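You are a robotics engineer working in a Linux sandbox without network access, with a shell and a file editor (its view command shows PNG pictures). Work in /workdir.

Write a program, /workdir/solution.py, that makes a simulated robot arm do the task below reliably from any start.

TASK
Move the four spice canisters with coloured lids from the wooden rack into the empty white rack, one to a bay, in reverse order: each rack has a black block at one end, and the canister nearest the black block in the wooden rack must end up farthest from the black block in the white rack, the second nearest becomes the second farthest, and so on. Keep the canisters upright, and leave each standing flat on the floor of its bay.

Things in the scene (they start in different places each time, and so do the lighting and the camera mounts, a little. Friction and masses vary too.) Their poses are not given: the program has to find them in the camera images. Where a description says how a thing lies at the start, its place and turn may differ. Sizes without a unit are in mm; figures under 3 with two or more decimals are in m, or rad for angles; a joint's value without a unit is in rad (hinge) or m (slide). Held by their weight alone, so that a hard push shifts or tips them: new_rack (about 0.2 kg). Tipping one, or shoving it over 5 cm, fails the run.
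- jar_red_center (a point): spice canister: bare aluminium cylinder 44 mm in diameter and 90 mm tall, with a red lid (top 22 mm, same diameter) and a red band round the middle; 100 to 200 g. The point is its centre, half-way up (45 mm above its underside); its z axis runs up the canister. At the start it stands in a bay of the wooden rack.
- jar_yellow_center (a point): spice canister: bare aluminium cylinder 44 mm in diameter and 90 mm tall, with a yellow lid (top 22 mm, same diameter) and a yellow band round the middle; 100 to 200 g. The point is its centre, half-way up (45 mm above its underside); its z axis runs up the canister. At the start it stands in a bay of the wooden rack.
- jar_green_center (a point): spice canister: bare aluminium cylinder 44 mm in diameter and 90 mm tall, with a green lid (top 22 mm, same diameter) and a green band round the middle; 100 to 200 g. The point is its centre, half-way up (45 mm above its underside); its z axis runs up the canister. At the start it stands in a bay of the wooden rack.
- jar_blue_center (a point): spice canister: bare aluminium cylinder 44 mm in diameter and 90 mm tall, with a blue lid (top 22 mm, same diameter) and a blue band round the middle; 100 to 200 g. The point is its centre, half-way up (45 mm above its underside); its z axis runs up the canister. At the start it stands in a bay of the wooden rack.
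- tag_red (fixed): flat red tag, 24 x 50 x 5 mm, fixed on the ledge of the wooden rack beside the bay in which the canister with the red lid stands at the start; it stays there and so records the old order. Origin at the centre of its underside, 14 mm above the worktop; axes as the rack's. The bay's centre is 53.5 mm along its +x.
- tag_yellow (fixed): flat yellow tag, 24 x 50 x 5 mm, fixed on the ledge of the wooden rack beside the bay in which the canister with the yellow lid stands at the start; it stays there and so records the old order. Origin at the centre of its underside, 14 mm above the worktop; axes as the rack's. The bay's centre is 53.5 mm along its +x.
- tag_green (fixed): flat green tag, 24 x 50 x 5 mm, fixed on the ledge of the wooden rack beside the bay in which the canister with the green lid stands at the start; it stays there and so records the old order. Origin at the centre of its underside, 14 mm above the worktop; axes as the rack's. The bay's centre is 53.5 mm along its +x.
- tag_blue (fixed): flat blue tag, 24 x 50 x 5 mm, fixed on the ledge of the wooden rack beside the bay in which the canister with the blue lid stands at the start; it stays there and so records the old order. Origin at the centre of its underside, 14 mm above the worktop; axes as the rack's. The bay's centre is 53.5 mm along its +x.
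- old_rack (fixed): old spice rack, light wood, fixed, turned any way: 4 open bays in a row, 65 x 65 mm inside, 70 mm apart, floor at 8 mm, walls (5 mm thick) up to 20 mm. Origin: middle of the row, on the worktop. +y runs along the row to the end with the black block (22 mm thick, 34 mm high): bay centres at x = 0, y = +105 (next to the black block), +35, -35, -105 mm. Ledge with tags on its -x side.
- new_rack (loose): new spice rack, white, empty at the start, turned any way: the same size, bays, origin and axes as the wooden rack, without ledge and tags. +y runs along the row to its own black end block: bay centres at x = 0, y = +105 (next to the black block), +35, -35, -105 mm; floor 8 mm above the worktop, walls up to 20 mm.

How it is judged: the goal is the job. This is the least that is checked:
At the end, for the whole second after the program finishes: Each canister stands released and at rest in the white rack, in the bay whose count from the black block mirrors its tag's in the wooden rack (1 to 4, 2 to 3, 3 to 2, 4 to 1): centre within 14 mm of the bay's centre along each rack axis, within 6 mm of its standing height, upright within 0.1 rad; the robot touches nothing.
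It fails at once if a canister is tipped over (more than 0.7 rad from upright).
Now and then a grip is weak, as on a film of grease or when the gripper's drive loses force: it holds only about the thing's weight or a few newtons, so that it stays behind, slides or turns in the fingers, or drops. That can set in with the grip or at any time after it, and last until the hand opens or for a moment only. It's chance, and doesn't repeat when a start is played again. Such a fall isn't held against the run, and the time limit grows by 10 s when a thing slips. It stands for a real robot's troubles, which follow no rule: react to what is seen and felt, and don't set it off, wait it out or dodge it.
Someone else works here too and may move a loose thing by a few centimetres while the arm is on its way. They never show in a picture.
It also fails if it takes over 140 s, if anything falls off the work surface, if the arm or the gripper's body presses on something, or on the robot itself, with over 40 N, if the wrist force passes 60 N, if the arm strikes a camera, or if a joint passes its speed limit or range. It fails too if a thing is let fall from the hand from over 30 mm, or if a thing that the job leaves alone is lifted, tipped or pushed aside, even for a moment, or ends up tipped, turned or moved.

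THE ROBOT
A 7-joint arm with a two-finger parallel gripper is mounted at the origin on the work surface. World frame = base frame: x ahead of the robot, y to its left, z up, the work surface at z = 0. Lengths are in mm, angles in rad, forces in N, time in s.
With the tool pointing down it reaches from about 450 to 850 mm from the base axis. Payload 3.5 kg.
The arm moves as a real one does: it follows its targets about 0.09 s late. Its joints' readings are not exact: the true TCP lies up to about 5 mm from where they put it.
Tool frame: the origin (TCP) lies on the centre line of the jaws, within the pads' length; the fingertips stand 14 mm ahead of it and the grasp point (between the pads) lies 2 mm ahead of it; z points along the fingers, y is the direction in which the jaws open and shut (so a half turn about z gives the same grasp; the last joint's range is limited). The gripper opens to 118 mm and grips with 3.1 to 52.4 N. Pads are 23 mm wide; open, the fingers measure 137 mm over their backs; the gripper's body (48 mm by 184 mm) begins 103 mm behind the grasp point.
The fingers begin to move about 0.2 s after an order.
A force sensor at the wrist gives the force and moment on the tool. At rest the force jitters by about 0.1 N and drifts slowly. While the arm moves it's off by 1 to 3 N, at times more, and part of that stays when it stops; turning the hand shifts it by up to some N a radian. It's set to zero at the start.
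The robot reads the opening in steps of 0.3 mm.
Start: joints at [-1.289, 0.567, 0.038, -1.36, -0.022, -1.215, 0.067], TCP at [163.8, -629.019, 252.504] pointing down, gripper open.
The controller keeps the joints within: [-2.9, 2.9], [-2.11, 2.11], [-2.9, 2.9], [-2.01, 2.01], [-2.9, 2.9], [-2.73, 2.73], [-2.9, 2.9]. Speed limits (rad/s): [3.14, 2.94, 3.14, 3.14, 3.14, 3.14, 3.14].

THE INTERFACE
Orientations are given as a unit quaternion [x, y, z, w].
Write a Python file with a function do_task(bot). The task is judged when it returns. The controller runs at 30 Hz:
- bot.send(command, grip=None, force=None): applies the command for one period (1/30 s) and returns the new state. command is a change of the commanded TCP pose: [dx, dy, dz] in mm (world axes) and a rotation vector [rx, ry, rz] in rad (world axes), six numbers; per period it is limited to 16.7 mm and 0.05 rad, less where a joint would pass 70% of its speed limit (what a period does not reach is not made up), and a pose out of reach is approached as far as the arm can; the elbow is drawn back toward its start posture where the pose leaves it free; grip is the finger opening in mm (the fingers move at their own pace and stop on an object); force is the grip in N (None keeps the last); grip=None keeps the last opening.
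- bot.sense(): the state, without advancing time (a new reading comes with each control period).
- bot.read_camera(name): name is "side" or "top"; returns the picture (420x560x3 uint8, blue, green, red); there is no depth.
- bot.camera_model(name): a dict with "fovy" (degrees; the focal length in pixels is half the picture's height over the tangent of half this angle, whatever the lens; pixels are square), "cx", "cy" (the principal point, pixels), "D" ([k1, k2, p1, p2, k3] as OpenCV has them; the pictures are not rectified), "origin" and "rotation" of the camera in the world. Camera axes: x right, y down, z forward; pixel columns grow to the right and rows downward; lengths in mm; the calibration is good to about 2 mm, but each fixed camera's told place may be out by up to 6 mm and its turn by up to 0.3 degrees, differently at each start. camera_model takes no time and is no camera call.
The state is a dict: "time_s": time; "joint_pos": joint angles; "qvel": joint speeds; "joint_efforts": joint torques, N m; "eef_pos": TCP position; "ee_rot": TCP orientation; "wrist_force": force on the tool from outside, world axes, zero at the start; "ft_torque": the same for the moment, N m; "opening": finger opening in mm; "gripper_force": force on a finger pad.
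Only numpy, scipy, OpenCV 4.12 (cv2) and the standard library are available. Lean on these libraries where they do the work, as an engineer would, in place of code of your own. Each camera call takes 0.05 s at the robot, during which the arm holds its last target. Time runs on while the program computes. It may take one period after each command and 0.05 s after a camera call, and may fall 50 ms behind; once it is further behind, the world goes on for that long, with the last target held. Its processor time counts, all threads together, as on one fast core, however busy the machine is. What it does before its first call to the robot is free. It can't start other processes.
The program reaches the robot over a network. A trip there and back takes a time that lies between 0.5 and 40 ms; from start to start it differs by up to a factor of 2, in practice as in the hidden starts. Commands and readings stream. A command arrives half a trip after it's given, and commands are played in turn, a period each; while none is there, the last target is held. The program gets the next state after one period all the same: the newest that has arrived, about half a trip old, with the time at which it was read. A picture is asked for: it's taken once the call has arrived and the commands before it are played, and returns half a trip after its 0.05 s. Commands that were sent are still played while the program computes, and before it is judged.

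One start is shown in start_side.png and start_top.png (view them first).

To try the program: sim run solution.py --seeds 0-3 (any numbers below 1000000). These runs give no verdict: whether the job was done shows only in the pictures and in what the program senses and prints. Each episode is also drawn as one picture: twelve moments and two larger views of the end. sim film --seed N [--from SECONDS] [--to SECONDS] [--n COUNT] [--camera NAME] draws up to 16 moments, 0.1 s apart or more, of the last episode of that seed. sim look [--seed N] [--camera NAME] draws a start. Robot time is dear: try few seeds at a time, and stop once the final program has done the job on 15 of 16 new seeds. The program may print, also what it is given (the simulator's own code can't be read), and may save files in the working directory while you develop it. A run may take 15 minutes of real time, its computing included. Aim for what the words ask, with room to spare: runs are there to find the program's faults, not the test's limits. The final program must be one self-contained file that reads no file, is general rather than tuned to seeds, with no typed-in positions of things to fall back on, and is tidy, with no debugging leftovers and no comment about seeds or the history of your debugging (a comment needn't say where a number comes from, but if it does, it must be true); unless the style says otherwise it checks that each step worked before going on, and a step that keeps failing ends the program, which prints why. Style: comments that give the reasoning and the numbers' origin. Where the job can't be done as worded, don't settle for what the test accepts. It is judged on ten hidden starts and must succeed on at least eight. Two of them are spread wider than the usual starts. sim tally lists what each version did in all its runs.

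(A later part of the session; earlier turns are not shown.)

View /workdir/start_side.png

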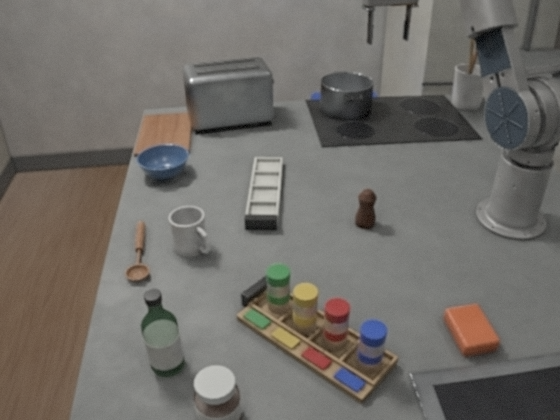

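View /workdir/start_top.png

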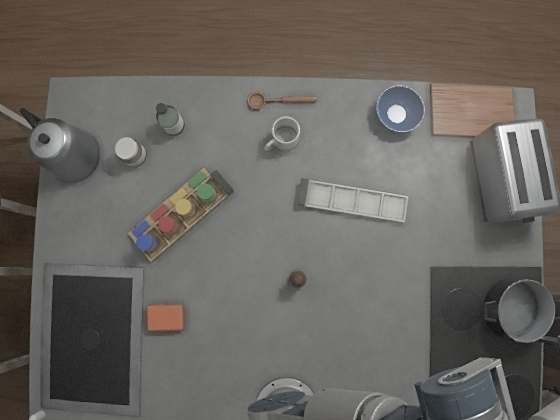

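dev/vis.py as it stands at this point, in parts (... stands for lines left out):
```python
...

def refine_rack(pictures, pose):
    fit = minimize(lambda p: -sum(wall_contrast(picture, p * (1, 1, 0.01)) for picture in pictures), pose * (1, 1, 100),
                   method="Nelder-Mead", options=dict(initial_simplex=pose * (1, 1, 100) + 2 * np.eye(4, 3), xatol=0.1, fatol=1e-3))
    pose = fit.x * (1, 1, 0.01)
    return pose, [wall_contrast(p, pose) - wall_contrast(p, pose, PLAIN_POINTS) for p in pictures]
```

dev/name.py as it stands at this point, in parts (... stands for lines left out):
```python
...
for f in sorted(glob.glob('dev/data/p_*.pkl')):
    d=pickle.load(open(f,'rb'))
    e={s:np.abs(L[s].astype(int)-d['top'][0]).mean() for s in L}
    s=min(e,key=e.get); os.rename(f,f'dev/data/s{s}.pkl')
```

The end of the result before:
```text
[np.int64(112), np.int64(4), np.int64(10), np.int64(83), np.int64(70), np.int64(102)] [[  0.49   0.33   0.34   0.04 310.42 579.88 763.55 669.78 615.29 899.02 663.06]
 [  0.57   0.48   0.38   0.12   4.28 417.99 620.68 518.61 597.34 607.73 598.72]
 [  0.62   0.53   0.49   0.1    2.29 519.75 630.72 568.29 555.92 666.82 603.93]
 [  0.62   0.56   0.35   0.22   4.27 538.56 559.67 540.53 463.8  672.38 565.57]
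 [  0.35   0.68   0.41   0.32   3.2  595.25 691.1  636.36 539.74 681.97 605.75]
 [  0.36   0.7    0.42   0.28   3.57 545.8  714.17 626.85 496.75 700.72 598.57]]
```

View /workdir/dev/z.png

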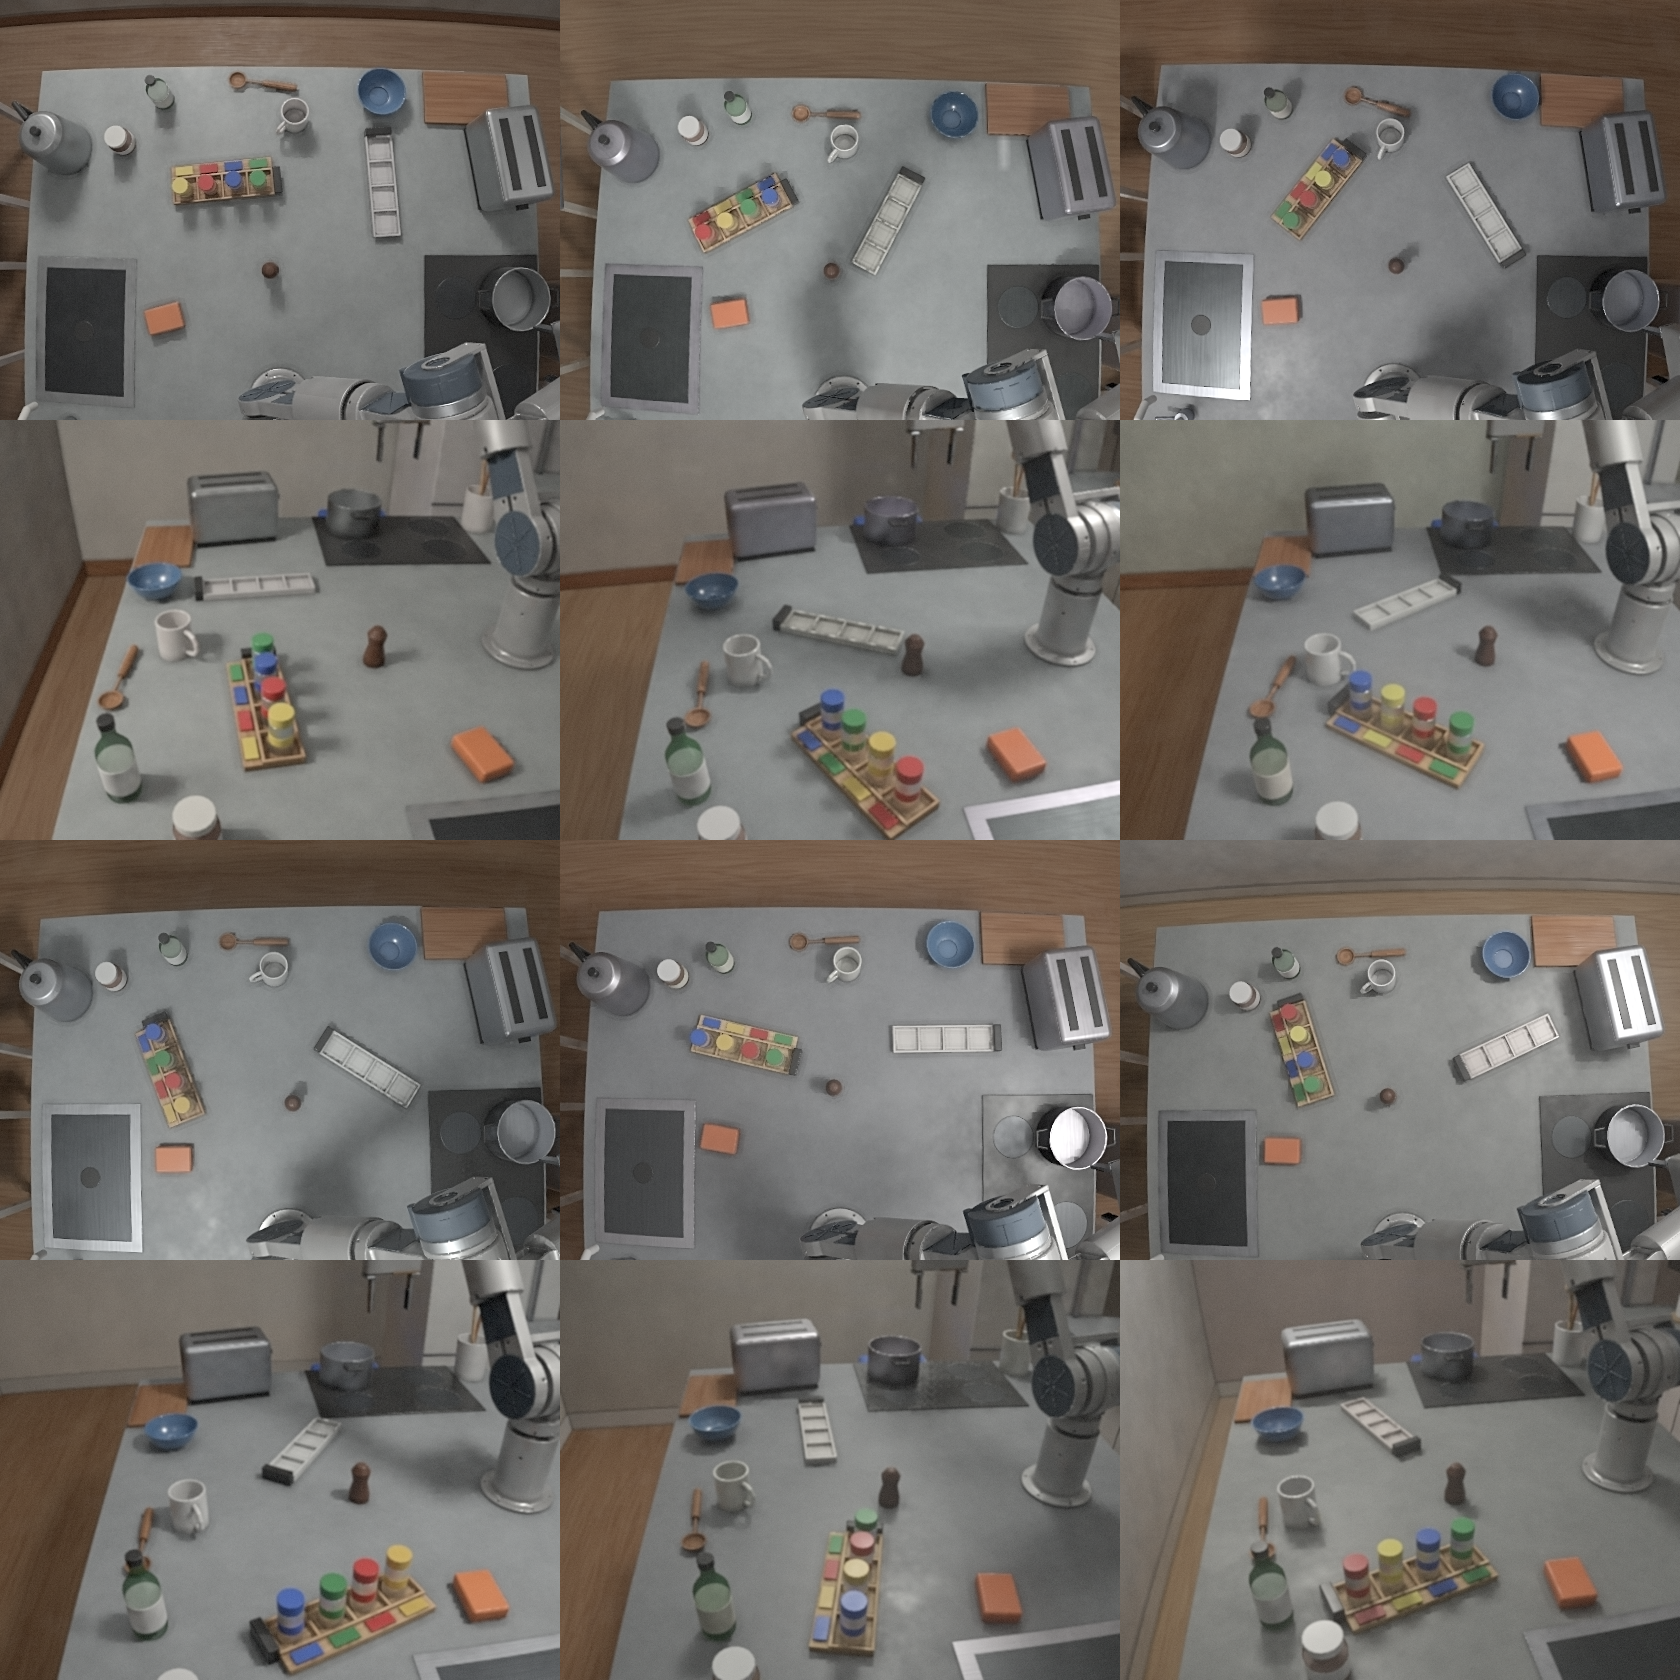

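```bash
cd /workdir; cat > solution.py <<'E'
"""Move four spice canisters from the wooden rack to the white rack, in reverse order.

1. Find both racks and the lids by fitting their known shapes to both cameras' pictures.
2. Make the two cameras and the arm agree. Their stated errors add up to more than the
   10.5 mm of play that a canister has in a bay, so the hand touches a lid and shows a
   finger pad to the side camera, and all the poses are adjusted together.
3. Carry each canister low, around whatever stands on the counter. Should it slip, it
   then lands between the fingers instead of toppling, and is set down and gripped anew.
4. Look at the white rack again just before lowering, and lower by feel.
5. Check the result with the arm out of view, and redo what is wrong.

Units: mm, rad, N, s. A rack pose is (x, y, yaw). A hand pose is (x, y, z, yaw, tilt):
yaw is the heading of the tool's x axis, and tilt leans the wrist toward that heading,
about the jaw axis, which stays level so that an upright canister fits at any tilt.
"""
from functools import cached_property
from itertools import product

import cv2
import numpy as np
from scipy import ndimage, sparse
from scipy.optimize import least_squares, minimize
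from scipy.sparse.csgraph import dijkstra
from scipy.spatial.transform import Rotation

# Sizes from the task description.
COLOURS = ("red", "yellow", "green", "blue")
JAR_R, JAR_H, LID_H = 22.0, 90.0, 22.0
FLOOR_Z, WALL_Z, BLOCK_Z = 8.0, 20.0, 34.0
LID_Z = FLOOR_Z + JAR_H
BAY_Y = np.array([105.0, 35.0, -35.0, -105.0])
RACK_HALF_WIDTH = 37.5      # half a bay and a wall
RACK_ENDS = (-142.5, 164.5)  # the last wall, and the far face of the block
BLOCK_Y = 153.5             # middle of the block
TAG_X, TAG_Z = -53.5, 19.0
TIP = 14.0                  # fingertips ahead of the TCP
PAD_HALF_WIDTH = 11.5
BODY_BACK, BODY_HALF = 101.0, (24.0, 92.0)  # the gripper's body: behind the TCP; half sizes
FULL_OPENING = 118.0
PERIOD = 1 / 30

# Measured in the pictures.
BAND = (27.0, 47.0)         # the coloured band, above the canister's underside
LEDGE_X = -70.0             # outer edge of the wooden rack's ledge
LOW_CLUTTER_Z = 100.0       # the mug and the pepper mill are about 80 and 90 tall
BOTTLE_Z = 165.0            # the tallest thing that stands near the racks

# Arm geometry, fitted to recorded joint angles and TCP poses.
SHOULDER_Z, WRIST_BACK = 283.0, 326.0
# Shoulder to wrist is 498 with the elbow at its limit and 909 with the arm straight.
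WRIST_RANGE = (515.0, 860.0)

# Working choices.
AREA = np.array([[150.0, -620.0], [950.0, 620.0]])  # the counter in front of the robot
TRAVEL_Z = BOTTLE_Z + TIP + 11  # empty hand
HOVER_Z = LID_Z + TIP + 14      # fingertips just above the lids, even when tilted
LOW_CARRY = BLOCK_Z + 5         # underside of a carried canister: clears every part of a rack
HIGH_CARRY = LOW_CLUTTER_Z + 25  # ... and, where there is no way round, canisters and clutter
# TCP above the canister's underside. The deep grip leaves the fingertips 10 above the
# walls and the most room to slide; the shallow one holds the body above the bottle.
GRIP_HEIGHTS = (36.0, 66.0)
OPENING = 62.0              # 9 of play on each side, yet hardly wider than the rack
GRIP_FORCE = 30.0           # 15 times the heaviest canister's weight
HAND_R = 35.0               # reach of the closed fingers' corners from the canister's axis
DOORSTEP = 85.0             # from the row to where a canister and open fingers clear the rack
# Speeds. The arm stops about 0.13 s late, so contact is only ever sought at a crawl.
FAST, CARRY, SLOW, CRAWL = 380.0, 190.0, 90.0, 14.0
TURN_RATE = 1.2             # 80% of what the controller passes
TOUCH_FORCE, BUMP_FORCE = 4.0, 8.0  # above the 1 to 3 N by which a moving sensor is off
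TRIES = 4

UP = np.array([0.0, 0.0, 1.0])


class Setback(Exception):
    """A step did not work, but may when it is tried again."""


class Failure(Exception):
    """The job cannot go on."""


# ---------------------------------------------------------------- geometry

def at_height(xy, z):
    xy = np.asarray(xy, float)
    return np.concatenate([xy, np.full(xy.shape[:-1] + (1,), z)], axis=-1)


def heading(angle):
    return np.stack([np.cos(angle), np.sin(angle)], axis=-1)


def bearing(point):
    return np.arctan2(point[..., 1], point[..., 0])


def wrap(angle, period=2 * np.pi):
    return (angle + period / 2) % period - period / 2


def distance(a, b):
    return np.linalg.norm(np.asarray(a)[..., :2] - np.asarray(b)[..., :2], axis=-1)


def grid_points(xs, ys):
    return np.array(list(product(xs, ys)), float)


def to_world(rack, local):
    return rack[:2] + np.asarray(local) @ heading(rack[2] + np.array([0, np.pi / 2]))


def to_rack(rack, xy):
    return (xy - rack[:2]) @ heading(rack[2] + np.array([0, np.pi / 2])).T


def off_rack(rack, xy, left=-RACK_HALF_WIDTH):
    """Distance from a rack's footprint; zero above it."""
    local = to_rack(rack, xy)
    return distance(local, np.clip(local, (left, RACK_ENDS[0]), (RACK_HALF_WIDTH, RACK_ENDS[1])))


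def hand_rotation(pose):
    return Rotation.from_euler("ZYX", [pose[3], pose[4], np.pi])


def with_z(pose, z):
    return np.r_[pose[:2], z, pose[3:]]


# ---------------------------------------------------------------- pictures

class Camera:
    """A camera model, with a correction (shift, rotation vector) to its stated pose."""

    def __init__(self, model, correction=np.zeros(6)):
        focal = 210.0 / np.tan(np.radians(model["fovy"]) / 2)  # pictures are 420 high
        self.K = np.array([[focal, 0, model["cx"]], [0, focal, model["cy"]], [0, 0, 1]])
        self.D = np.asarray(model["D"], float)
        self.origin = model["origin"] + correction[:3]
        self.R = (Rotation.from_rotvec(correction[3:]) * Rotation.from_quat(model["rotation"])).as_matrix()

    def project(self, points):
        local = (np.reshape(points, (-1, 3)) - self.origin) @ self.R
        pixels = cv2.projectPoints(local, np.zeros(3), np.zeros(3), self.K, self.D)[0]
        return pixels.reshape(np.shape(points)[:-1] + (2,))

    def back_project(self, pixel, z):
        flat = cv2.undistortPoints(np.reshape(pixel, (1, 1, 2)).astype(float), self.K, self.D)
        ray = self.R @ np.append(flat, 1.0)
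        return self.origin + ray * (z - self.origin[2]) / ray[2]

    def pixel_size(self, point):
        return np.linalg.norm(point - self.origin) / self.K[0, 0]

    def plan(self, image, z, box, step):
        """The image resampled on the level plane at z: columns run along x, rows along y."""
        corner = np.append(box[0], z) - self.origin
        to_camera = self.R.T @ np.column_stack([[step, 0, 0], [0, step, 0], corner])
        size = tuple(int(n) for n in np.round((box[1] - box[0]) / step))
        maps = cv2.initUndistortRectifyMap(self.K, self.D, np.linalg.inv(to_camera), np.eye(3), size, cv2.CV_32FC1)
        return cv2.remap(image, *maps, cv2.INTER_LINEAR)


def disc(size):
    return cv2.getStructuringElement(cv2.MORPH_ELLIPSE, (size, size))


def blur(image, sigma):
    return cv2.GaussianBlur(image, (0, 0), sigma)


class Picture:
    """An image and its feature maps. All are ratios, so the strength of the light cancels."""

    def __init__(self, camera, image):
        self.camera = camera
        self.image = np.float32(image)

    def sample(self, feature, points):
        pixels = np.float32(self.camera.project(points)).reshape(1, -1, 2)
        return cv2.remap(feature, pixels, None, cv2.INTER_CUBIC, borderMode=cv2.BORDER_REPLICATE).ravel()

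    @cached_property
    def tone(self):
        return np.log(blur(cv2.cvtColor(self.image, cv2.COLOR_BGR2GRAY), 0.6) + 10.0)

    @cached_property
    def walls(self):
        """Thin bright colourless lines, 0 to 1: the white rack's wall tops show in any light."""
        ridge = cv2.morphologyEx(self.tone, cv2.MORPH_TOPHAT, disc(5))
        b, g, r = cv2.split(blur(self.image, 1.0))
        colourless = np.clip(2.0 - np.abs(r - b) / (g + 10.0) / 0.15, 0, 1)
        return blur(np.tanh(ridge / 0.15) * colourless, 0.7)

    @cached_property
    def chroma(self):
        """Strength of each lid colour; wood, whose green is midway between red and blue, gives 0."""
        b, g, r = cv2.split(self.image / np.median(self.image[::8, ::8]))
        maps = (np.minimum(r - g, r - 2 * g + b), np.minimum(2 * g - r - b, r - b),
                1.5 * np.minimum(g - r, g - b), b - np.maximum(g, r))
        return {colour: np.maximum(m, 0) for colour, m in zip(COLOURS, maps)}

    @cached_property
    def things(self):
        """1 wherever the picture is not bare counter: sharp edges, bright rims and colour.

        The thresholds lie above the counter's mottling and its soft shadows. Some hard
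        shadows pass for things, which only costs a detour.
        """
        slope = np.hypot(cv2.Sobel(self.tone, -1, 1, 0), cv2.Sobel(self.tone, -1, 0, 1)) / 8
        tint = np.log(blur(self.image, 1.0) + 10.0)
        tint -= tint.mean(axis=2, keepdims=True)
        tint -= np.median(tint[140:330:4, 140:420:4], axis=(0, 1))  # the middle is mostly counter
        marks = (slope > 0.07) | (self.walls > 0.45) | (np.linalg.norm(tint, axis=2) > 0.12)
        return cv2.morphologyEx(np.float32(marks), cv2.MORPH_CLOSE, disc(5))


def match_shapes(feature, shapes, reach, softness):
    """Find convex shapes, a list of (pixels, value) painted in turn, within `reach` pixels.

    Both sides are band-passed, so that outlines count and even shading does not.
    Returns the shift in pixels and the likeness (a normalised correlation).
    """
    pixels = np.vstack([points for points, _ in shapes])
    low = np.floor(pixels.min(axis=0)).astype(int) - 7
    size = np.ceil(pixels.max(axis=0)).astype(int) + 8 - low
    fine = np.zeros(size[::-1] * 8, np.float32)  # painted 8 times too large, for sub-pixel outlines
    for points, value in shapes:
        cv2.fillConvexPoly(fine, cv2.convexHull(np.int32(np.round((points - low + 0.5) * 8 - 0.5))), value)
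    template = blur(cv2.resize(fine, tuple(size), interpolation=cv2.INTER_AREA), softness)
    window = cv2.getRectSubPix(feature, tuple(size + 2 * reach), tuple(low + (size - 1) / 2))
    template, window = (blur(image, 1.0) - blur(image, 2.5) for image in (template, window))
    response = cv2.matchTemplate(window, template, cv2.TM_CCORR)
    u, v = np.add(cv2.minMaxLoc(response[1:-1, 1:-1].copy())[3], 1)
    vertex = [(a - c) / (2 * min(a - 2 * b + c, -1e-9))
              for a, b, c in (response[v, u - 1:u + 2], response[v - 1:v + 2, u])]
    patch = window[v:v + size[1], u:u + size[0]]
    likeness = response[v, u] / (np.linalg.norm(template) * (np.linalg.norm(patch) + 0.02))
    return np.array([u, v]) - reach + np.clip(vertex, -1, 1), likeness


# ---------------------------------------------------------------- canisters and finger pad

RIM = at_height(JAR_R * heading(np.linspace(0, 2 * np.pi, 24, endpoint=False)), 0.0)
SEEN = 0.5  # likeness: lids in plain view give 0.5 to 0.9, tags and the bowl mostly less


def sight_jar(picture, colour, lid, reach):
    """Pixel of the lid's centre and likeness, for an upright canister within `reach` mm of `lid`."""
    camera = picture.camera

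    def section(low, high):
        return camera.project(np.vstack([lid + RIM + UP * (h - JAR_H) for h in (low, high)]))

    # The top catches the most light. The cameras blur colour by about 1.2 pixels.
    shapes = [(section(*BAND), 0.5), (section(BAND[1], JAR_H), 0.0),
              (section(JAR_H - LID_H, JAR_H), 0.7), (section(JAR_H, JAR_H), 1.0)]
    shift, likeness = match_shapes(picture.chroma[colour], shapes, int(reach / camera.pixel_size(lid)) + 2, 1.2)
    return camera.project(lid) + shift, likeness


def lid_candidates(top, colour):
    """(lid, likeness) for the lid-sized patches of a colour anywhere on the counter, best first."""
    step = 3.0
    plan = np.clip(top.camera.plan(top.chroma[colour], LID_Z, AREA, step) / 0.4, 0, 1)
    inside, around = disc(13), disc(29) - np.pad(disc(21), 4)  # within 20, and 32 to 44, of a centre
    score = cv2.filter2D(plan, -1, inside / inside.sum()) - cv2.filter2D(plan, -1, around / around.sum())
    rows, cols = np.nonzero((score == cv2.dilate(score, disc(7))) & (score > 0.15))
    found = []
    for i in np.argsort(-score[rows, cols])[:14]:
        pixel, likeness = sight_jar(top, colour, at_height(AREA[0] + step * np.array([cols[i], rows[i]]), LID_Z), 8)
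        found.append((top.camera.back_project(pixel, LID_Z), likeness))
    return sorted(found, key=lambda candidate: -candidate[1])[:4]


def pad_outline(position, rotation, camera):
    """Corners of the lowest 40 mm of the black pad that faces the camera, with the jaws wide open."""
    far = -np.sign(rotation.apply([0, 1, 0]) @ (camera.origin - position))
    local = [(x, far * FULL_OPENING / 2, z) for x in (-PAD_HALF_WIDTH, PAD_HALF_WIDTH) for z in (TIP, TIP - 40)]
    return position + rotation.apply(local)


# ---------------------------------------------------------------- racks

# Points in a rack's frame: along the wall tops (less the one against the block), and
# where there is no wall: around the rack and in the middle of the bays.
WALL_POINTS = np.vstack([grid_points((-35, 35), range(-140, 141, 5)),
                         grid_points(range(-30, 31, 5), (-140, -70, 0, 70))])
PLAIN_POINTS = np.vstack([grid_points((-47, 47), range(-140, 141, 10)), grid_points(range(-30, 31, 10), (-152,)),
                          grid_points((-12, 0, 12), np.add.outer(BAY_Y, (-12, 0, 12)).ravel())])


def on_walls(picture, rack, points=WALL_POINTS):
    return picture.sample(picture.walls, at_height(to_world(rack, points), WALL_Z)).mean()


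def wall_contrast(picture, rack):
    return on_walls(picture, rack) - on_walls(picture, rack, PLAIN_POINTS)


def fit_white_rack(pictures, box, yaws, step):
    """The pose, with its centre in `box`, whose walls best match the pictures."""
    half = int(170 / step)
    box = box + np.array([[-half * step], [half * step]])
    walls = blur(sum(p.camera.plan(p.walls, WALL_Z, box, step) for p in pictures), 0.7)
    peaks = []
    for yaw in yaws:
        stencil = np.zeros((2 * half + 1, 2 * half + 1), np.float32)
        for points, sign in ((WALL_POINTS, 1), (PLAIN_POINTS, -1)):
            cells = np.round(to_world(np.array([0, 0, yaw]), points) / step).astype(int) + half
            np.add.at(stencil, (cells[:, 1], cells[:, 0]), sign / len(points))
        _, value, _, cell = cv2.minMaxLoc(cv2.matchTemplate(walls, stencil, cv2.TM_CCORR))
        peaks.append((value, *(box[0] + step * np.add(cell, half)), yaw))
    scale = np.array([1, 1, 100.0])  # yaw as mm at the end bays
    start = np.array(max(peaks)[1:]) * scale
    fit = minimize(lambda pose: -sum(on_walls(p, pose / scale) for p in pictures), start, method="Nelder-Mead",
                   options={"initial_simplex": start + 2 * np.eye(4, 3), "xatol": 0.2, "fatol": 1e-3})
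    return fit.x / scale


def block_evidence(picture, rack):
    """How dark the +y end is, both outright and against its surroundings (the hob is dark too)."""
    def tone(points):
        return np.median(picture.sample(picture.tone, at_height(to_world(rack, points), BLOCK_Z)))

    block = tone(grid_points(range(-30, 31, 10), (BLOCK_Y - 4, BLOCK_Y + 4)))
    return tone(grid_points((-55, 0, 55), (BLOCK_Y + 30,))) - 2 * block


def tag_evidence(picture, rack, order):
    """Mean strength of the right colour on the four places where the tags should be."""
    patch = grid_points((-6, 0, 6), (-15, 0, 15))
    return np.mean([picture.sample(picture.chroma[colour], at_height(to_world(rack, patch + (TAG_X, y)), TAG_Z))
                    for colour, y in zip(order, BAY_Y)])


def turned_round(rack):
    return rack + (0, 0, np.pi)


def find_row(top):
    """The four lids that best make a row at the bays' spacing, and that row's pose, up to a half turn."""
    best = (-np.inf, None, None)
    for choice in product(*(lid_candidates(top, colour) for colour in COLOURS)):
        lids = np.array([lid for lid, _ in choice])
        centre = lids[:, :2].mean(axis=0)
        along = np.linalg.svd(lids[:, :2] - centre)[2][0]
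        rack = np.append(centre, bearing(along) - np.pi / 2)
        local = to_rack(rack, lids[:, :2])
        misfit = distance(local[np.argsort(-local[:, 1])], grid_points((0,), BAY_Y)).max()
        score = sum(likeness for _, likeness in choice) - misfit / 50
        if misfit < 20 and score > best[0]:  # a canister can stand 15 off its bay's centre
            best = (score, dict(zip(COLOURS, lids)), rack)
    if best[1] is None:
        raise Setback("there is no row of four coloured lids in the top picture")
    return best[1:]


def order_from_block(rack, lids):
    return sorted(COLOURS, key=lambda colour: -to_rack(rack, lids[colour][:2])[1])


# ---------------------------------------------------------------- the arm

def timed(waypoints, speed):
    """One pose per period through the waypoints; averaging over a short time gives the
    ramps and rounds the corners (by about 8 mm at carrying speed)."""
    waypoints = np.asarray(waypoints)
    steps = np.diff(waypoints, axis=0)
    durations = np.maximum(np.linalg.norm(steps[:, :3], axis=1) / speed,
                           np.linalg.norm(steps[:, 3:], axis=1) / TURN_RATE)
    times = np.r_[0, np.cumsum(durations + 1e-9)]
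    ramp = np.hanning(int(np.clip(speed / 14, 5, 15)))
    ticks = np.arange(2 - len(ramp), times[-1] / PERIOD + len(ramp) - 1) * PERIOD
    return np.column_stack([np.convolve(np.interp(ticks, times, column), ramp / ramp.sum(), "valid")
                            for column in waypoints.T])


class Arm:
    """Moves the hand through true poses, allowing for the error of the joints' readings."""

    def __init__(self, bot):
        self.bot = bot
        self.state = bot.sense()
        # Joint errors turn with the arm, so the TCP's error is kept as (outward, sideways, up).
        self.error = np.zeros(3)
        self.grip = FULL_OPENING
        self.sent = self.state["eef_pos"], Rotation.from_quat(self.state["ee_rot"])
        self.pose = self.measured()

    @staticmethod
    def error_at(position, error):
        return Rotation.from_euler("z", bearing(position)).apply(error)

    def measured(self):
        position = self.state["eef_pos"] + self.error_at(self.state["eef_pos"], self.error)
        yaw, tilt, _ = Rotation.from_quat(self.state["ee_rot"]).as_euler("ZYX")
        # The last joint is mid-range when the tool's x axis points away from the base.
        return np.r_[position, bearing(position) + wrap(yaw - bearing(position)), tilt]

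    def set_error(self, error):
        self.error = error
        self.pose = np.r_[self.sent[0] + self.error_at(self.sent[0], error), self.pose[3:]]

    def step(self, pose):
        position, rotation = pose[:3] - self.error_at(pose, self.error), hand_rotation(pose)
        command = np.r_[position - self.sent[0], (rotation * self.sent[1].inv()).as_rotvec()]
        self.state = self.bot.send(command, self.grip, GRIP_FORCE)
        self.sent, self.pose = (position, rotation), pose

    def wait(self, seconds):
        for _ in range(round(seconds / PERIOD)):
            self.step(self.pose)

    def follow(self, poses, stop=None):
        """Play the poses and let the arm catch up. False if `stop` cut it short."""
        for pose in [*poses, *[poses[-1]] * 5]:
            self.step(pose)
            if stop and stop():
                # The target has run ahead of the hand: take it back, so as not to press on.
                self.follow(np.linspace(self.pose, self.measured(), 3)[1:])
                return False
        return True

    def move(self, waypoints, speed, stop=None):
        return self.follow(timed([self.pose, *waypoints], speed), stop)

    def arrive(self):
        """Make sure that the hand is where it was sent; the controller drops what it cannot do in time."""
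        goal = self.pose
        for _ in range(TRIES):
            for _ in range(8):
                miss = self.measured() - goal
                if np.linalg.norm(miss[:3]) < 2.5 and np.linalg.norm(wrap(miss[3:])) < 0.02:
                    return
                self.step(goal)
            self.sent = self.state["eef_pos"], Rotation.from_quat(self.state["ee_rot"])
            self.pose = self.measured()
            self.move([goal], SLOW / 2)
        raise Setback(f"the hand cannot reach {goal.round(2)}")

    def travel(self, goal):
        """Take the empty hand up, round the base on an arc, and down to the goal."""
        share = np.linspace(0, 1, 12)[:, None]
        ends = np.array([with_z(pose, max(pose[2], TRAVEL_Z)) for pose in (self.pose, goal)])
        ends[:, :2] = np.column_stack([distance(ends, (0, 0)), bearing(ends)])
        arc = (1 - share) * ends[0] + share * ends[1]
        arc[:, :2] = arc[:, :1] * heading(arc[:, 1])
        self.move([*arc, goal], FAST)
        self.arrive()

    def pushed(self, limit):
        """A test for a force beyond `limit`, counted from now because the sensor drifts."""
        rest = self.state["wrist_force"]
        return lambda: np.linalg.norm(self.state["wrist_force"] - rest) > limit

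    def feel_down(self, z):
        """Crawl down to z. The TCP's height at contact, or None if there was none."""
        rest, heights = self.state["wrist_force"][2], []

        def touching():
            heights.append(self.measured()[2])
            return self.state["wrist_force"][2] - rest > TOUCH_FORCE

        return None if self.move([with_z(self.pose, z)], CRAWL, touching) else heights[-1]

    def set_grip(self, opening):
        """Move the fingers and wait until they stand still."""
        self.grip = opening
        self.wait(0.3)  # they start 0.2 s after the order
        for _ in range(30):
            before = self.state["opening"]
            self.wait(0.1)
            if abs(self.state["opening"] - before) < 0.5:
                return

    def holding(self):
        # A canister that is turned, or caught by the pads' edges, reads wider or narrower.
        return abs(self.state["opening"] - 2 * JAR_R) < 2.5


# ---------------------------------------------------------------- the scene

class Scene:
    """What the cameras have shown: the racks, the lids and the clutter."""

    STEP = 8.0  # cell size of the maps

    def __init__(self, bot):
        self.bot = bot
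        self.models = [bot.camera_model(name) for name in ("top", "side")]
        self.cameras = [Camera(model) for model in self.models]

    def look(self, frames=1):
        return [Picture(camera, np.mean([self.bot.read_camera(name) for _ in range(frames)], axis=0, dtype=np.float32))
                for name, camera in zip(("top", "side"), self.cameras)]

    def survey(self):
        """Find everything while the arm is still out of view, and line the cameras up on it."""
        top, side = self.first = self.look(frames=2)
        self.lids, row = find_row(top)
        rack = fit_white_rack([top], AREA, np.radians(range(0, 180, 3)), 4.0)
        if wall_contrast(top, rack) < 0.25:  # in plain view it gives 0.35 to 0.75
            raise Setback("the white rack is not in the top picture")

        # Points of known height seen by both cameras, which may disagree by some 25 mm.
        self.ties = []
        for colour, lid in self.lids.items():
            pixel, likeness = sight_jar(side, colour, lid, 22)
            if likeness > SEEN:
                self.ties.append((LID_Z, top.camera.project(lid), pixel))
        from_side = fit_white_rack([side], rack[:2] + [[-28], [28]], rack[2:], 2.0)
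        if wall_contrast(side, from_side) > 0.12:
            for y in BAY_Y[[0, -1]]:
                self.ties.append((WALL_Z, *(camera.project(at_height(to_world(pose, (0, y)), WALL_Z))
                                            for camera, pose in zip(self.cameras, (rack, from_side)))))
        if len(self.ties) < 3:
            raise Setback("the side camera shows too little of the racks")
        self.old_rack, self.rack = row, rack
        self.adjust([], 0.0)

        # Each rack's +y end has the block; the wooden one then has its tags on the -x side.
        self.rack = max((self.rack, turned_round(self.rack)),
                        key=lambda pose: sum(block_evidence(p, pose) for p in self.first))
        self.old_rack = max((self.old_rack, turned_round(self.old_rack)), key=lambda pose: sum(
            block_evidence(p, pose) + 10 * tag_evidence(p, pose, order_from_block(pose, self.lids))
            for p in self.first))
        self.order = order_from_block(self.old_rack, self.lids)

    def adjust(self, pad_sightings, height_error):
        """Solve for both cameras' pose errors and the arm's error; returns the arm's.

        Each unknown is weighed against its likely size (the stated bounds over root 3),
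        each measurement against its scatter: about 1 mm for a tie, half a pixel for the pad.
        """
        spread = np.r_[np.tile([3.5] * 3 + [0.003] * 3, 2), 2.5, 2.5]

        def unpack(x):
            x = x * spread
            return Camera(self.models[0], x[:6]), Camera(self.models[1], x[6:12]), np.append(x[12:], height_error)

        def residuals(x):
            top, side, error = unpack(x)
            ties = [(top.back_project(a, z) - side.back_project(b, z))[:2] for z, a, b in self.ties]
            pads = [(side.project(point + Arm.error_at(point, error)) - pixel) / 0.5 for point, pixel in pad_sightings]
            return np.concatenate([x, *ties, *pads])

        fit = least_squares(residuals, np.zeros(14), loss="soft_l1", f_scale=2.0, xtol=1e-3)
        top, side, error = unpack(fit.x)

        def moved(point):
            return top.back_project(self.cameras[0].project(point), point[2])

        def moved_rack(rack, z):
            a, b = (moved(at_height(to_world(rack, (0, y)), z))[:2] for y in BAY_Y[[0, -1]])
            return np.append((a + b) / 2, bearing(a - b) - np.pi / 2)

        self.lids = {colour: moved(lid) for colour, lid in self.lids.items()}
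        self.rack, self.old_rack = moved_rack(self.rack, WALL_Z), moved_rack(self.old_rack, LID_Z)
        self.cameras = [top, side]
        self.first[0].camera, self.first[1].camera = self.cameras
        return error

    def map_clutter(self):
        """Distance maps to the things that are to be left alone, and to the tall ones among them."""
        def plan(picture, z):
            return picture.camera.plan(blur(picture.things, 1.0), z, AREA, self.STEP) > 0.3

        def distances(mask):
            return ndimage.distance_transform_edt(~mask) * self.STEP - self.STEP / 2

        top, side = self.first
        rows, cols = np.indices(plan(top, 0).shape)
        self.cells = AREA[0] + self.STEP * np.stack([cols, rows], axis=-1)
        # Rub out the racks and canisters, with 12 for blur and for the wooden rack's rough pose.
        ours = np.zeros(top.things.shape, np.uint8)
        solids = [np.vstack([lid + 1.4 * RIM - UP * h for h in (0, JAR_H)]) for lid in self.lids.values()]
        for rack, left in ((self.rack, -RACK_HALF_WIDTH), (self.old_rack, LEDGE_X)):
            corners = to_world(rack, grid_points((left - 12, RACK_HALF_WIDTH + 12), np.add(RACK_ENDS, (-12, 12))))
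            solids.append(np.vstack([at_height(corners, z) for z in (0, BLOCK_Z)]))
        for solid in solids:
            cv2.fillConvexPoly(ours, cv2.convexHull(np.int32(top.camera.project(solid).round())), 1)
        top.things[ours > 0] = 0
        # A rim may overhang its foot, so the outline counts at mid height as well.
        self.clutter = distances(plan(top, 0) | plan(top, LOW_CLUTTER_Z / 2))
        # Something tall is where both cameras' lines of sight to a thing cross, high up.
        z = (LOW_CLUTTER_Z + BOTTLE_Z) / 2
        self.tall = distances(plan(top, z) & plan(side, z))

    def read(self, field, xy):
        cells = (np.asarray(xy)[..., :2] - AREA[0]) / self.STEP
        return ndimage.map_coordinates(field, [cells[..., 1].ravel(), cells[..., 0].ravel()],
                                       order=1, mode="nearest").reshape(cells.shape[:-1])

    def off_jars(self, xy, carried):
        return np.min([distance(xy, lid) for colour, lid in self.lids.items() if colour != carried], axis=0) - JAR_R

    def off_racks(self, xy):
        return np.minimum(off_rack(self.rack, xy), off_rack(self.old_rack, xy, LEDGE_X))

    def room(self, xy, carried):
        """Distance to the nearest thing that a canister carried low could hit."""
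        return np.minimum(self.read(self.clutter, xy), self.off_jars(xy, carried))

    def bay(self, colour):
        return to_world(self.rack, (0, BAY_Y[::-1][self.order.index(colour)]))

    def rack_under(self, xy):
        for rack in (self.rack, self.old_rack):
            if off_rack(rack, xy[:2]) == 0:
                return rack
        return None

    def track_rack(self, pictures):
        """Follow the white rack, and what stands in it, if it has been moved. True if it has."""
        found = fit_white_rack(pictures, self.rack[:2] + [[-60], [60]],
                               self.rack[2] + np.radians(range(-24, 25, 3)), 3.0)
        before, now = (sum(wall_contrast(p, pose) for p in pictures) for pose in (self.rack, found))
        ends = grid_points((0,), BAY_Y[[0, -1]])
        shift = distance(to_world(found, ends), to_world(self.rack, ends)).max()
        # With the arm in the way a fit is worse than the one in hand, unless that no longer matches.
        if shift < 3 or now < 1.3 * before:
            return False
        for lid in self.lids.values():
            if off_rack(self.rack, lid[:2]) == 0:
                lid[:2] = to_world(found, to_rack(self.rack, lid[:2]))
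        self.rack = found
        print(f"The white rack has moved by {shift:.0f} mm.")
        return True

    def jar_miss(self, side, colour, lid):
        """How far from `lid` the side camera sees the canister, in mm; None if it is hidden."""
        pixel, likeness = sight_jar(side, colour, lid, 45)
        if likeness < 0.4:  # lower than SEEN, because the fingers cover part of it
            return None
        return np.linalg.norm(pixel - side.camera.project(lid)) * side.camera.pixel_size(lid)

    def locate_jar(self, pictures, colour):
        """Find a canister anew, wherever it stands. Needs the arm out of the top camera's way."""
        top, side = pictures
        found = []
        for lid, likeness in lid_candidates(top, colour):
            if self.rack_under(lid) is None:
                lid = top.camera.back_project(top.camera.project(lid), JAR_H)
            # A tag or a fallen canister is not at lid height, so the side camera finds no lid there.
            found.append((likeness + sight_jar(side, colour, lid, 6)[1], tuple(lid)))
        if not found or max(found)[0] < 2 * SEEN - 0.15:
            raise Failure(f"the {colour} canister is not standing anywhere in view")
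        self.lids[colour] = np.array(max(found)[1])

    def is_home(self, colour):
        # 10.5 is all the play there is; a canister that leans on a wall has its lid further out.
        return np.abs(to_rack(self.rack, self.lids[colour][:2]) - to_rack(self.rack, self.bay(colour))).max() < 9.5


# ---------------------------------------------------------------- planning

def plan_route(scene, colour):
    """A way for the canister to the doorstep of its bay: (points, height of its underside).

    It leaves and enters a rack square to the row, where no neighbour is in the way.
    """
    start, bay = scene.lids[colour][:2], scene.bay(colour)
    source = scene.rack_under(start)

    def toll(xy):
        """Cost per mm: keep well away from things, off the racks, and where the arm is at ease."""
        gap = np.maximum(scene.room(xy, colour) - HAND_R, 1.0)
        radius = distance(xy, (0, 0))
        return (1 + (30 / gap) ** 2 + 3 * (scene.off_racks(xy) < JAR_R + 8)
                + (np.maximum(np.maximum(500 - radius, radius - 780), 0) / 50) ** 2)

    def doorsteps(point, rack):
        """(doorstep, cost of getting there) on both sides of the row."""
        if rack is None:
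            return [(point, 0.0)]
        doors = [point + side * DOORSTEP * heading(rack[2]) for side in (-1, 1)]
        return [(door, toll(np.linspace(point, door, 8)[3:]).mean() * DOORSTEP) for door in doors]

    shape, cells = scene.cells.shape[:2], scene.cells.reshape(-1, 2)
    tolls, index = toll(cells), np.arange(len(cells)).reshape(shape)
    pairs = ((index[:, :-1], index[:, 1:]), (index[:-1], index[1:]),
             (index[:-1, :-1], index[1:, 1:]), (index[:-1, 1:], index[1:, :-1]))
    a, b = (np.concatenate([pair[k].ravel() for pair in pairs]) for k in (0, 1))
    graph = sparse.csr_matrix((distance(cells[a], cells[b]) * (tolls[a] + tolls[b]) / 2, (a, b)), (len(cells),) * 2)

    options = []
    for entry, entry_cost in doorsteps(bay, scene.rack):
        costs, towards = dijkstra(graph, False, distance(cells, entry).argmin(), return_predecessors=True)
        for way_out, exit_cost in doorsteps(start, source):
            nodes = [distance(cells, way_out).argmin()]
            while towards[nodes[-1]] >= 0:
                nodes.append(towards[nodes[-1]])
            line = np.vstack([np.linspace(start, way_out, 10), cells[nodes], entry])
            line = ndimage.gaussian_filter1d(np.pad(line, ((6, 6), (0, 0)), "edge"), 2.0, axis=0, truncate=3)
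            options.append((costs[nodes[0]] + entry_cost + exit_cost, line))
    line = min(options, key=lambda option: option[0])[1]

    whole = np.vstack([line, np.linspace(line[-1], bay, 10)])
    between = np.minimum(distance(whole, start), distance(whole, bay)) > DOORSTEP / 2
    if np.all(scene.room(whole[between], colour) > HAND_R + 8):
        return line, LOW_CARRY
    # No way through: go over everything, on an arc round the base.
    ends = np.array([start, bay])
    return np.linspace(*distance(ends, (0, 0)), 20)[:, None] * heading(np.linspace(*bearing(ends), 20)), HIGH_CARRY


def plan_carry(scene, colour):
    """Choose the grip for a route. Returns the grip's height and the hand poses along the route.

    The wrist cannot come closer than about 490 to the base axis while bays can be 340 from
    it, so the hand leans outward as far as it must. The lean cannot change while it holds
    the canister: every combination of lean and of yaw at both ends is scored on the whole way.
    """
    line, underside = plan_route(scene, colour)
    start, bay = scene.lids[colour], scene.bay(colour)
    source = scene.rack_under(start)

    def yaws(point, rack):
        """(yaw, cost): the jaws across the row, give or take 20 degrees; anything on the counter."""
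        if rack is None:
            choices = [(yaw, 0.0) for yaw in np.radians(range(0, 360, 30))]
        else:
            choices = [(rack[2] + side + skew, 6 * abs(skew))
                       for side in (-np.pi / 2, np.pi / 2) for skew in (-0.35, 0, 0.35)]
        scored = []
        for yaw, cost in choices:
            fingers = point[:2] + np.outer((-1, 1), heading(yaw + np.pi / 2)) * (OPENING / 2 + 5)
            cost += np.maximum(22 - scene.room(fingers, colour), 0).sum() / 4
            twist = wrap(yaw - bearing(point))
            if abs(twist) < 2.45:  # the last joint stops at 2.9, and a leaning wrist uses some of that
                scored.append((bearing(point) + twist, cost))
        return scored

    # The hand turns only once it is clear of the row.
    run = np.r_[0, np.cumsum(distance(line[1:], line[:-1]))]
    share = np.interp(run, (min(50, run[-1] / 2), run[-1] + 1e-6), (0, 1))
    # Checked: the grasp, the route, the way in and the place itself.
    xy = np.vstack([start[:2], line[::3], np.linspace(line[-1], bay, 4), bay])
    shares = np.r_[0, share[::3], np.ones(5)]
    undersides = np.r_[start[2] - JAR_H, np.full(len(xy) - 2, underside), FLOOR_Z]
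    body = grid_points((-BODY_HALF[0], BODY_HALF[0]), np.linspace(-BODY_HALF[1], BODY_HALF[1], 7))

    options = []
    # Beyond 0.54 rad the finger mounts would come within 10 of the neighbour's lid.
    for (first, first_cost), (last, last_cost), tilt, height in product(
            yaws(start, source), yaws(bay, scene.rack), np.linspace(-0.54, 0.54, 13), GRIP_HEIGHTS):
        yaw = first + (last - first) * shares
        wrist = xy + WRIST_BACK * np.sin(tilt) * heading(yaw)
        stretch = np.hypot(distance(wrist, (0, 0)), undersides + height + WRIST_BACK * np.cos(tilt) - SHOULDER_Z)
        # Swinging the elbow out gains some 70 at the near limit; nothing helps at the far one.
        cost = (first_cost + last_cost + 0.5 * abs(last - first) + 0.2 * abs(first - bearing(start)) + 3 * abs(tilt)
                + (max(WRIST_RANGE[0] - stretch.min(), 0) / 18) ** 2 + (max(stretch.max() - WRIST_RANGE[1], 0) / 8) ** 2
                + 3 * (height != GRIP_HEIGHTS[0]))
        options.append((cost, first, last, tilt, height))

    def with_tall_things(option):
        cost, first, last, tilt, height = option
        yaw = first + (last - first) * shares
        ahead = BODY_BACK * np.sin(tilt) + body[:, 0] * np.cos(tilt)
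        points = (xy[:, None] + ahead[:, None] * heading(yaw)[:, None]
                  + body[:, 1:] * heading(yaw + np.pi / 2)[:, None])
        z = undersides[:, None] + height + BODY_BACK * np.cos(tilt) - body[:, 0] * np.sin(tilt)
        overlap = np.minimum(20 - scene.read(scene.tall, points), BOTTLE_Z + 5 - z)
        return cost + max(overlap.max(), 0) / 2

    _, first, last, tilt, height = min(sorted(options)[:120], key=with_tall_things)
    return height, np.column_stack([at_height(line, underside + height), first + (last - first) * share,
                                    np.full(len(line), tilt)])


def plan_sighting(scene, near):
    """Hand poses, best first, that show the side camera a pad against bare counter close to `near`."""
    side = scene.first[1]
    busy = blur(np.maximum(side.things, np.float32(side.tone < np.median(side.tone) - 0.5)), 5.0)
    options = []
    for xy in near[:2] + grid_points(range(-200, 201, 40), range(-200, 201, 40)):
        # Seen 0.7 rad off the jaw axis, the pad is hidden by neither the body nor the other finger.
        for skew in (-0.7, 0.7):
            yaw = bearing(side.camera.origin[:2] - xy) + np.pi / 2 + skew
            pose = np.r_[xy, HOVER_Z + 10, bearing(xy) + wrap(yaw - bearing(xy), np.pi), 0]
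            if 500 < np.hypot(*xy) < 720 and scene.read(scene.tall, xy) > 90:
                outline = pad_outline(pose[:3], hand_rotation(pose), side.camera)
                cost = distance(xy, near) + 3000 * side.sample(busy, outline).max() + 40 * abs(pose[3] - bearing(xy))
                options.append((cost, tuple(pose)))
    return [np.array(pose) for _, pose in sorted(options)]


# ---------------------------------------------------------------- the job

class Job:
    def __init__(self, bot):
        self.arm = Arm(bot)
        self.scene = Scene(bot)

    def run(self):
        scene = self.scene
        persist("finding the racks", scene.survey)
        print("Order from the block in the wooden rack:", ", ".join(scene.order))
        scene.map_clutter()
        self.calibrate()
        for _ in range(TRIES):
            # Nearest the side camera first, so that no neighbour hides the one being lifted.
            for colour in sorted(COLOURS, key=lambda c: distance(scene.lids[c], scene.cameras[1].origin)):
                if not scene.is_home(colour):
                    persist(f"moving the {colour} canister", lambda: self.transfer(colour),
                            lambda: self.look_again(scene.lids[colour], [colour]))
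            self.look_again(scene.rack, COLOURS)
            if all(scene.is_home(colour) for colour in COLOURS):
                print("All four canisters stand in their bays.")
                return
        raise Failure("the canisters keep ending up outside their bays")

    def calibrate(self):
        """Tie the arm to the cameras, with the pad seen near each rack and the height taken by touch.

        The side camera alone cannot tell a hand that is too high from one that is too far off.
        """
        arm, scene = self.arm, self.scene
        sightings = []
        for rack in (scene.rack, scene.old_rack):
            poses = iter(plan_sighting(scene, rack)[::3])
            sightings.append(persist("sighting the finger pad", lambda: self.sight_pad(next(poses, None))))
        arm.set_error(scene.adjust(sightings, 0.0))
        arm.set_error(scene.adjust(sightings, persist("touching a lid", self.touch_lid)))

    def sight_pad(self, pose):
        """(where the joints put a corner of the pad, the pixel at which it is seen)"""
        arm = self.arm
        if pose is None:
            raise Failure("there is no free place at which to show the hand to the side camera")
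        arm.travel(pose)
        arm.wait(0.1)
        side = self.scene.look()[1]
        outline = pad_outline(arm.state["eef_pos"], Rotation.from_quat(arm.state["ee_rot"]), side.camera)
        pixels = side.camera.project(outline)
        shift, likeness = match_shapes(-np.exp(side.tone) / 100, [(pixels, 1.0)], 9, 0.8)
        if likeness < SEEN:
            raise Setback("the pad does not stand out")
        return outline[0], pixels[0] + shift

    def touch_lid(self):
        """The error of the arm's height, from the closed fingertips on a lid."""
        arm = self.arm
        lid = min(self.scene.lids.values(), key=lambda lid: abs(np.hypot(*lid[:2]) - 600))
        arm.grip = 0.0
        arm.travel(np.r_[lid[:2], LID_Z + TIP + 9, arm.pose[3], 0])
        contact = arm.feel_down(LID_Z + TIP - 8)  # the arm is out by 5 at most
        arm.move([with_z(arm.pose, HOVER_Z)], SLOW)
        if contact is None:
            raise Setback("the fingertips met no lid")
        return arm.error[2] + LID_Z + TIP - contact

    def look_again(self, target, colours):
        """Swing the arm to the other side of the counter and find the rack and these canisters anew."""
        side = -0.8 if bearing(target) > 0 else 0.8
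        self.arm.travel(np.r_[560 * heading(side), TRAVEL_Z + 30, side, 0])
        pictures = self.scene.look()
        self.scene.track_rack(pictures)
        for colour in colours:
            self.scene.locate_jar(pictures, colour)

    def transfer(self, colour):
        arm, scene = self.arm, self.scene
        height, route = plan_carry(scene, colour)
        try:
            self.pick(colour, height, route[0])
            self.deliver(colour, height, route)
        finally:
            if arm.grip != OPENING:
                arm.set_grip(OPENING)
                scene.lids[colour][:2] = arm.pose[:2]
            arm.move([with_z(arm.pose, max(arm.pose[2], HOVER_Z))], CARRY)
        scene.lids[colour][2] = LID_Z

    def pick(self, colour, height, above):
        arm, lid = self.arm, self.scene.lids[colour]
        arm.grip = OPENING
        arm.travel(with_z(above, HOVER_Z))
        miss = self.scene.jar_miss(self.scene.look()[1], colour, lid)
        if miss is not None and miss > 5:
            raise Setback(f"it stands {miss:.0f} mm from where it was")
        # Gently until the fingertips are past the lid's rim.
        bump = arm.pushed(BUMP_FORCE)
        if not (arm.move([with_z(above, lid[2] + TIP - 3)], 2.5 * CRAWL, bump)
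                and arm.move([with_z(above, lid[2] - JAR_H + height)], SLOW, bump)):
            raise Setback("a finger met something on the way down")
        arm.set_grip(0.0)
        if not arm.holding():
            raise Setback(f"the fingers closed to {arm.state['opening']:.0f} mm")

    def check_hold(self, side, colour, height):
        """The opening does not show a canister that slides, so the side camera has to."""
        miss = self.scene.jar_miss(side, colour, self.arm.measured()[:3] + UP * (JAR_H - height))
        if not self.arm.holding() or (miss is not None and miss > 6):
            raise Setback("it slipped in the fingers")

    def carry(self, waypoints, speed, trail):
        """Move with a canister, noting the way in `trail`, and stop if it is lost or bumped."""
        arm = self.arm
        bump = arm.pushed(BUMP_FORCE)

        def trouble():
            trail.append(arm.pose)
            return bump() or not arm.holding()

        if not arm.move(waypoints, speed, trouble):
            raise Setback("it bumped into something" if arm.holding() else "it slipped from the fingers")
        arm.arrive()

    def deliver(self, colour, height, route):
        """Carry the gripped canister along the route and stand it in its bay, or else somewhere safe."""
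        arm, scene = self.arm, self.scene
        trail = []
        try:
            self.carry(route[:1], SLOW, trail)
            self.check_hold(scene.look()[1], colour, height)
            self.carry(route[1:], CARRY, trail)
            for _ in range(2 * TRIES):
                # Look on the doorstep and again above the bay: the rack may be moved at any time.
                pictures = scene.look()
                scene.track_rack(pictures)
                self.check_hold(pictures[1], colour, height)
                turn = wrap(scene.rack[2] + np.pi / 2 - arm.pose[3], np.pi)
                yaw = arm.pose[3] + turn - np.clip(turn, -0.35, 0.35)
                above = np.r_[scene.bay(colour), route[-1, 2], yaw, route[-1, 4]]
                if distance(arm.pose, above) > 1:
                    self.carry([above], SLOW, trail)
                elif self.lower(height):
                    return
                else:
                    self.check_hold(scene.look()[1], colour, height)
                    self.carry([above], SLOW, trail)
            raise Setback("it does not go into its bay")
        except Setback:
            self.set_down(colour, height, trail)
            raise

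    def lower(self, height):
        """Lower the canister to the bay's floor. False if it meets something higher, such as a wall."""
        arm = self.arm
        arm.move([with_z(arm.pose, WALL_Z + 6 + height)], SLOW, arm.pushed(TOUCH_FORCE))
        contact = arm.feel_down(FLOOR_Z - 5 + height)
        if contact is None:
            raise Setback("no floor was felt under it")
        return contact - height < (FLOOR_Z + WALL_Z) / 2

    def set_down(self, colour, height, trail):
        """Stand a badly held canister at the last place on the trail where it can stand."""
        arm, scene = self.arm, self.scene
        if arm.state["opening"] < JAR_R or not trail:
            return
        back = np.array([arm.pose, *trail[::-1]])
        xy = back[:, :2]
        free = np.minimum(scene.room(xy, colour), scene.off_racks(xy)) > OPENING / 2 + 12
        free[0] |= distance(xy[0], scene.bay(colour)) < 8
        free |= distance(xy, xy[-1]) < 1
        arm.move(back[:free.argmax() + 1], SLOW, arm.pushed(2 * BUMP_FORCE))
        ground = 0.0 if scene.rack_under(arm.pose) is None else FLOOR_Z
        # It may hang lower in the fingers by any amount, so feel all the way.
        arm.feel_down(ground + height - 3)


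def persist(what, step, prepare=None):
    """Run a step until it works, with `prepare` between the tries."""
    for _ in range(TRIES):
        try:
            return step()
        except Setback as setback:
            print(f"Setback in {what}: {setback}.")
            if prepare:
                prepare()
    raise Failure(f"{what} failed {TRIES} times")


def do_task(bot):
    cv2.setNumThreads(1)  # the time of all threads counts, and these images are small
    try:
        Job(bot).run()
    except (Failure, Setback) as reason:
        print(f"Stopped: {reason}.")
E
cat > dev/t5.py <<'E'
import sys,pickle,time; sys.path.insert(0,'.')
from solution import *
cv2.setNumThreads(1)
np.set_printoptions(precision=2,suppress=True,linewidth=200)
class B:
    def __init__(s,d): s.d=d; s.n=0
    def camera_model(s,c): return s.d[c+'_m']
    def read_camera(s,c): s.n+=1; return s.d[c][s.n%2]
tiles=[]
for s in range(16):
    d=pickle.load(open(f'dev/data/s{s}.pkl','rb')); sc=Scene(B(d))
    t=time.process_time(); sc.survey(); t1=time.process_time(); sc.map_clutter(); t2=time.process_time()
    ps=[plan_sighting(sc,r)[0] for r in(sc.rack,sc.old_rack)]; t3=time.process_time()
    print(s,sc.order,len(sc.ties),np.array([t1-t,t2-t1,t3-t2]),[round(block_evidence(p,sc.rack)-block_evidence(p,turned_round(sc.rack)),2) for p in sc.first],*ps)
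    v=d['top'][0].copy(); T=sc.cameras[0]
    for q in T.project(at_height(sc.cells[sc.clutter<0],0)): cv2.circle(v,tuple(np.int32(q)),0,(0,0,255))
    for q in T.project(at_height(sc.cells[sc.tall<0],0)): cv2.circle(v,tuple(np.int32(q)),1,(255,0,255))
    for c in sorted(COLOURS, key=lambda c: distance(sc.lids[c], sc.cameras[1].origin)):
        t=time.process_time(); h,r=plan_carry(sc,c); t=time.process_time()-t
        b=sc.bay(c); w=lambda xy,p:np.hypot(np.hypot(*(xy+326*np.sin(p[4])*heading(p[3]))),8+h+326*np.cos(p[4])-283)
        print('   ',c.ljust(6),h,r[0,2]-h,'tilt',r[0,4].round(2),'twist',np.array([r[0,3]-bearing(r[0]),r[-1,3]-bearing(b)]),'wrist',np.array([w(r[0,:2],r[0]),w(b,r[-1])]).round(),'T',round(len(timed(r,CARRY))/30,1),round(t,2))
        cv2.polylines(v,[np.int32(T.project(at_height(np.vstack([r[:,:2],b]),10))*8)],False,dict(red=(0,0,255),yellow=(0,255,255),green=(0,200,0),blue=(255,0,0))[c],1,cv2.LINE_AA,3)
        sc.lids[c]=at_height(b,LID_Z)
    tiles.append(cv2.resize(v[80:340,90:480],None,fx=1.25,fy=1.25))
cv2.imwrite('dev/z.png',np.vstack([np.hstack(tiles[i:i+4]) for i in range(0,16,4)]))
E
python3 dev/t5.py
```

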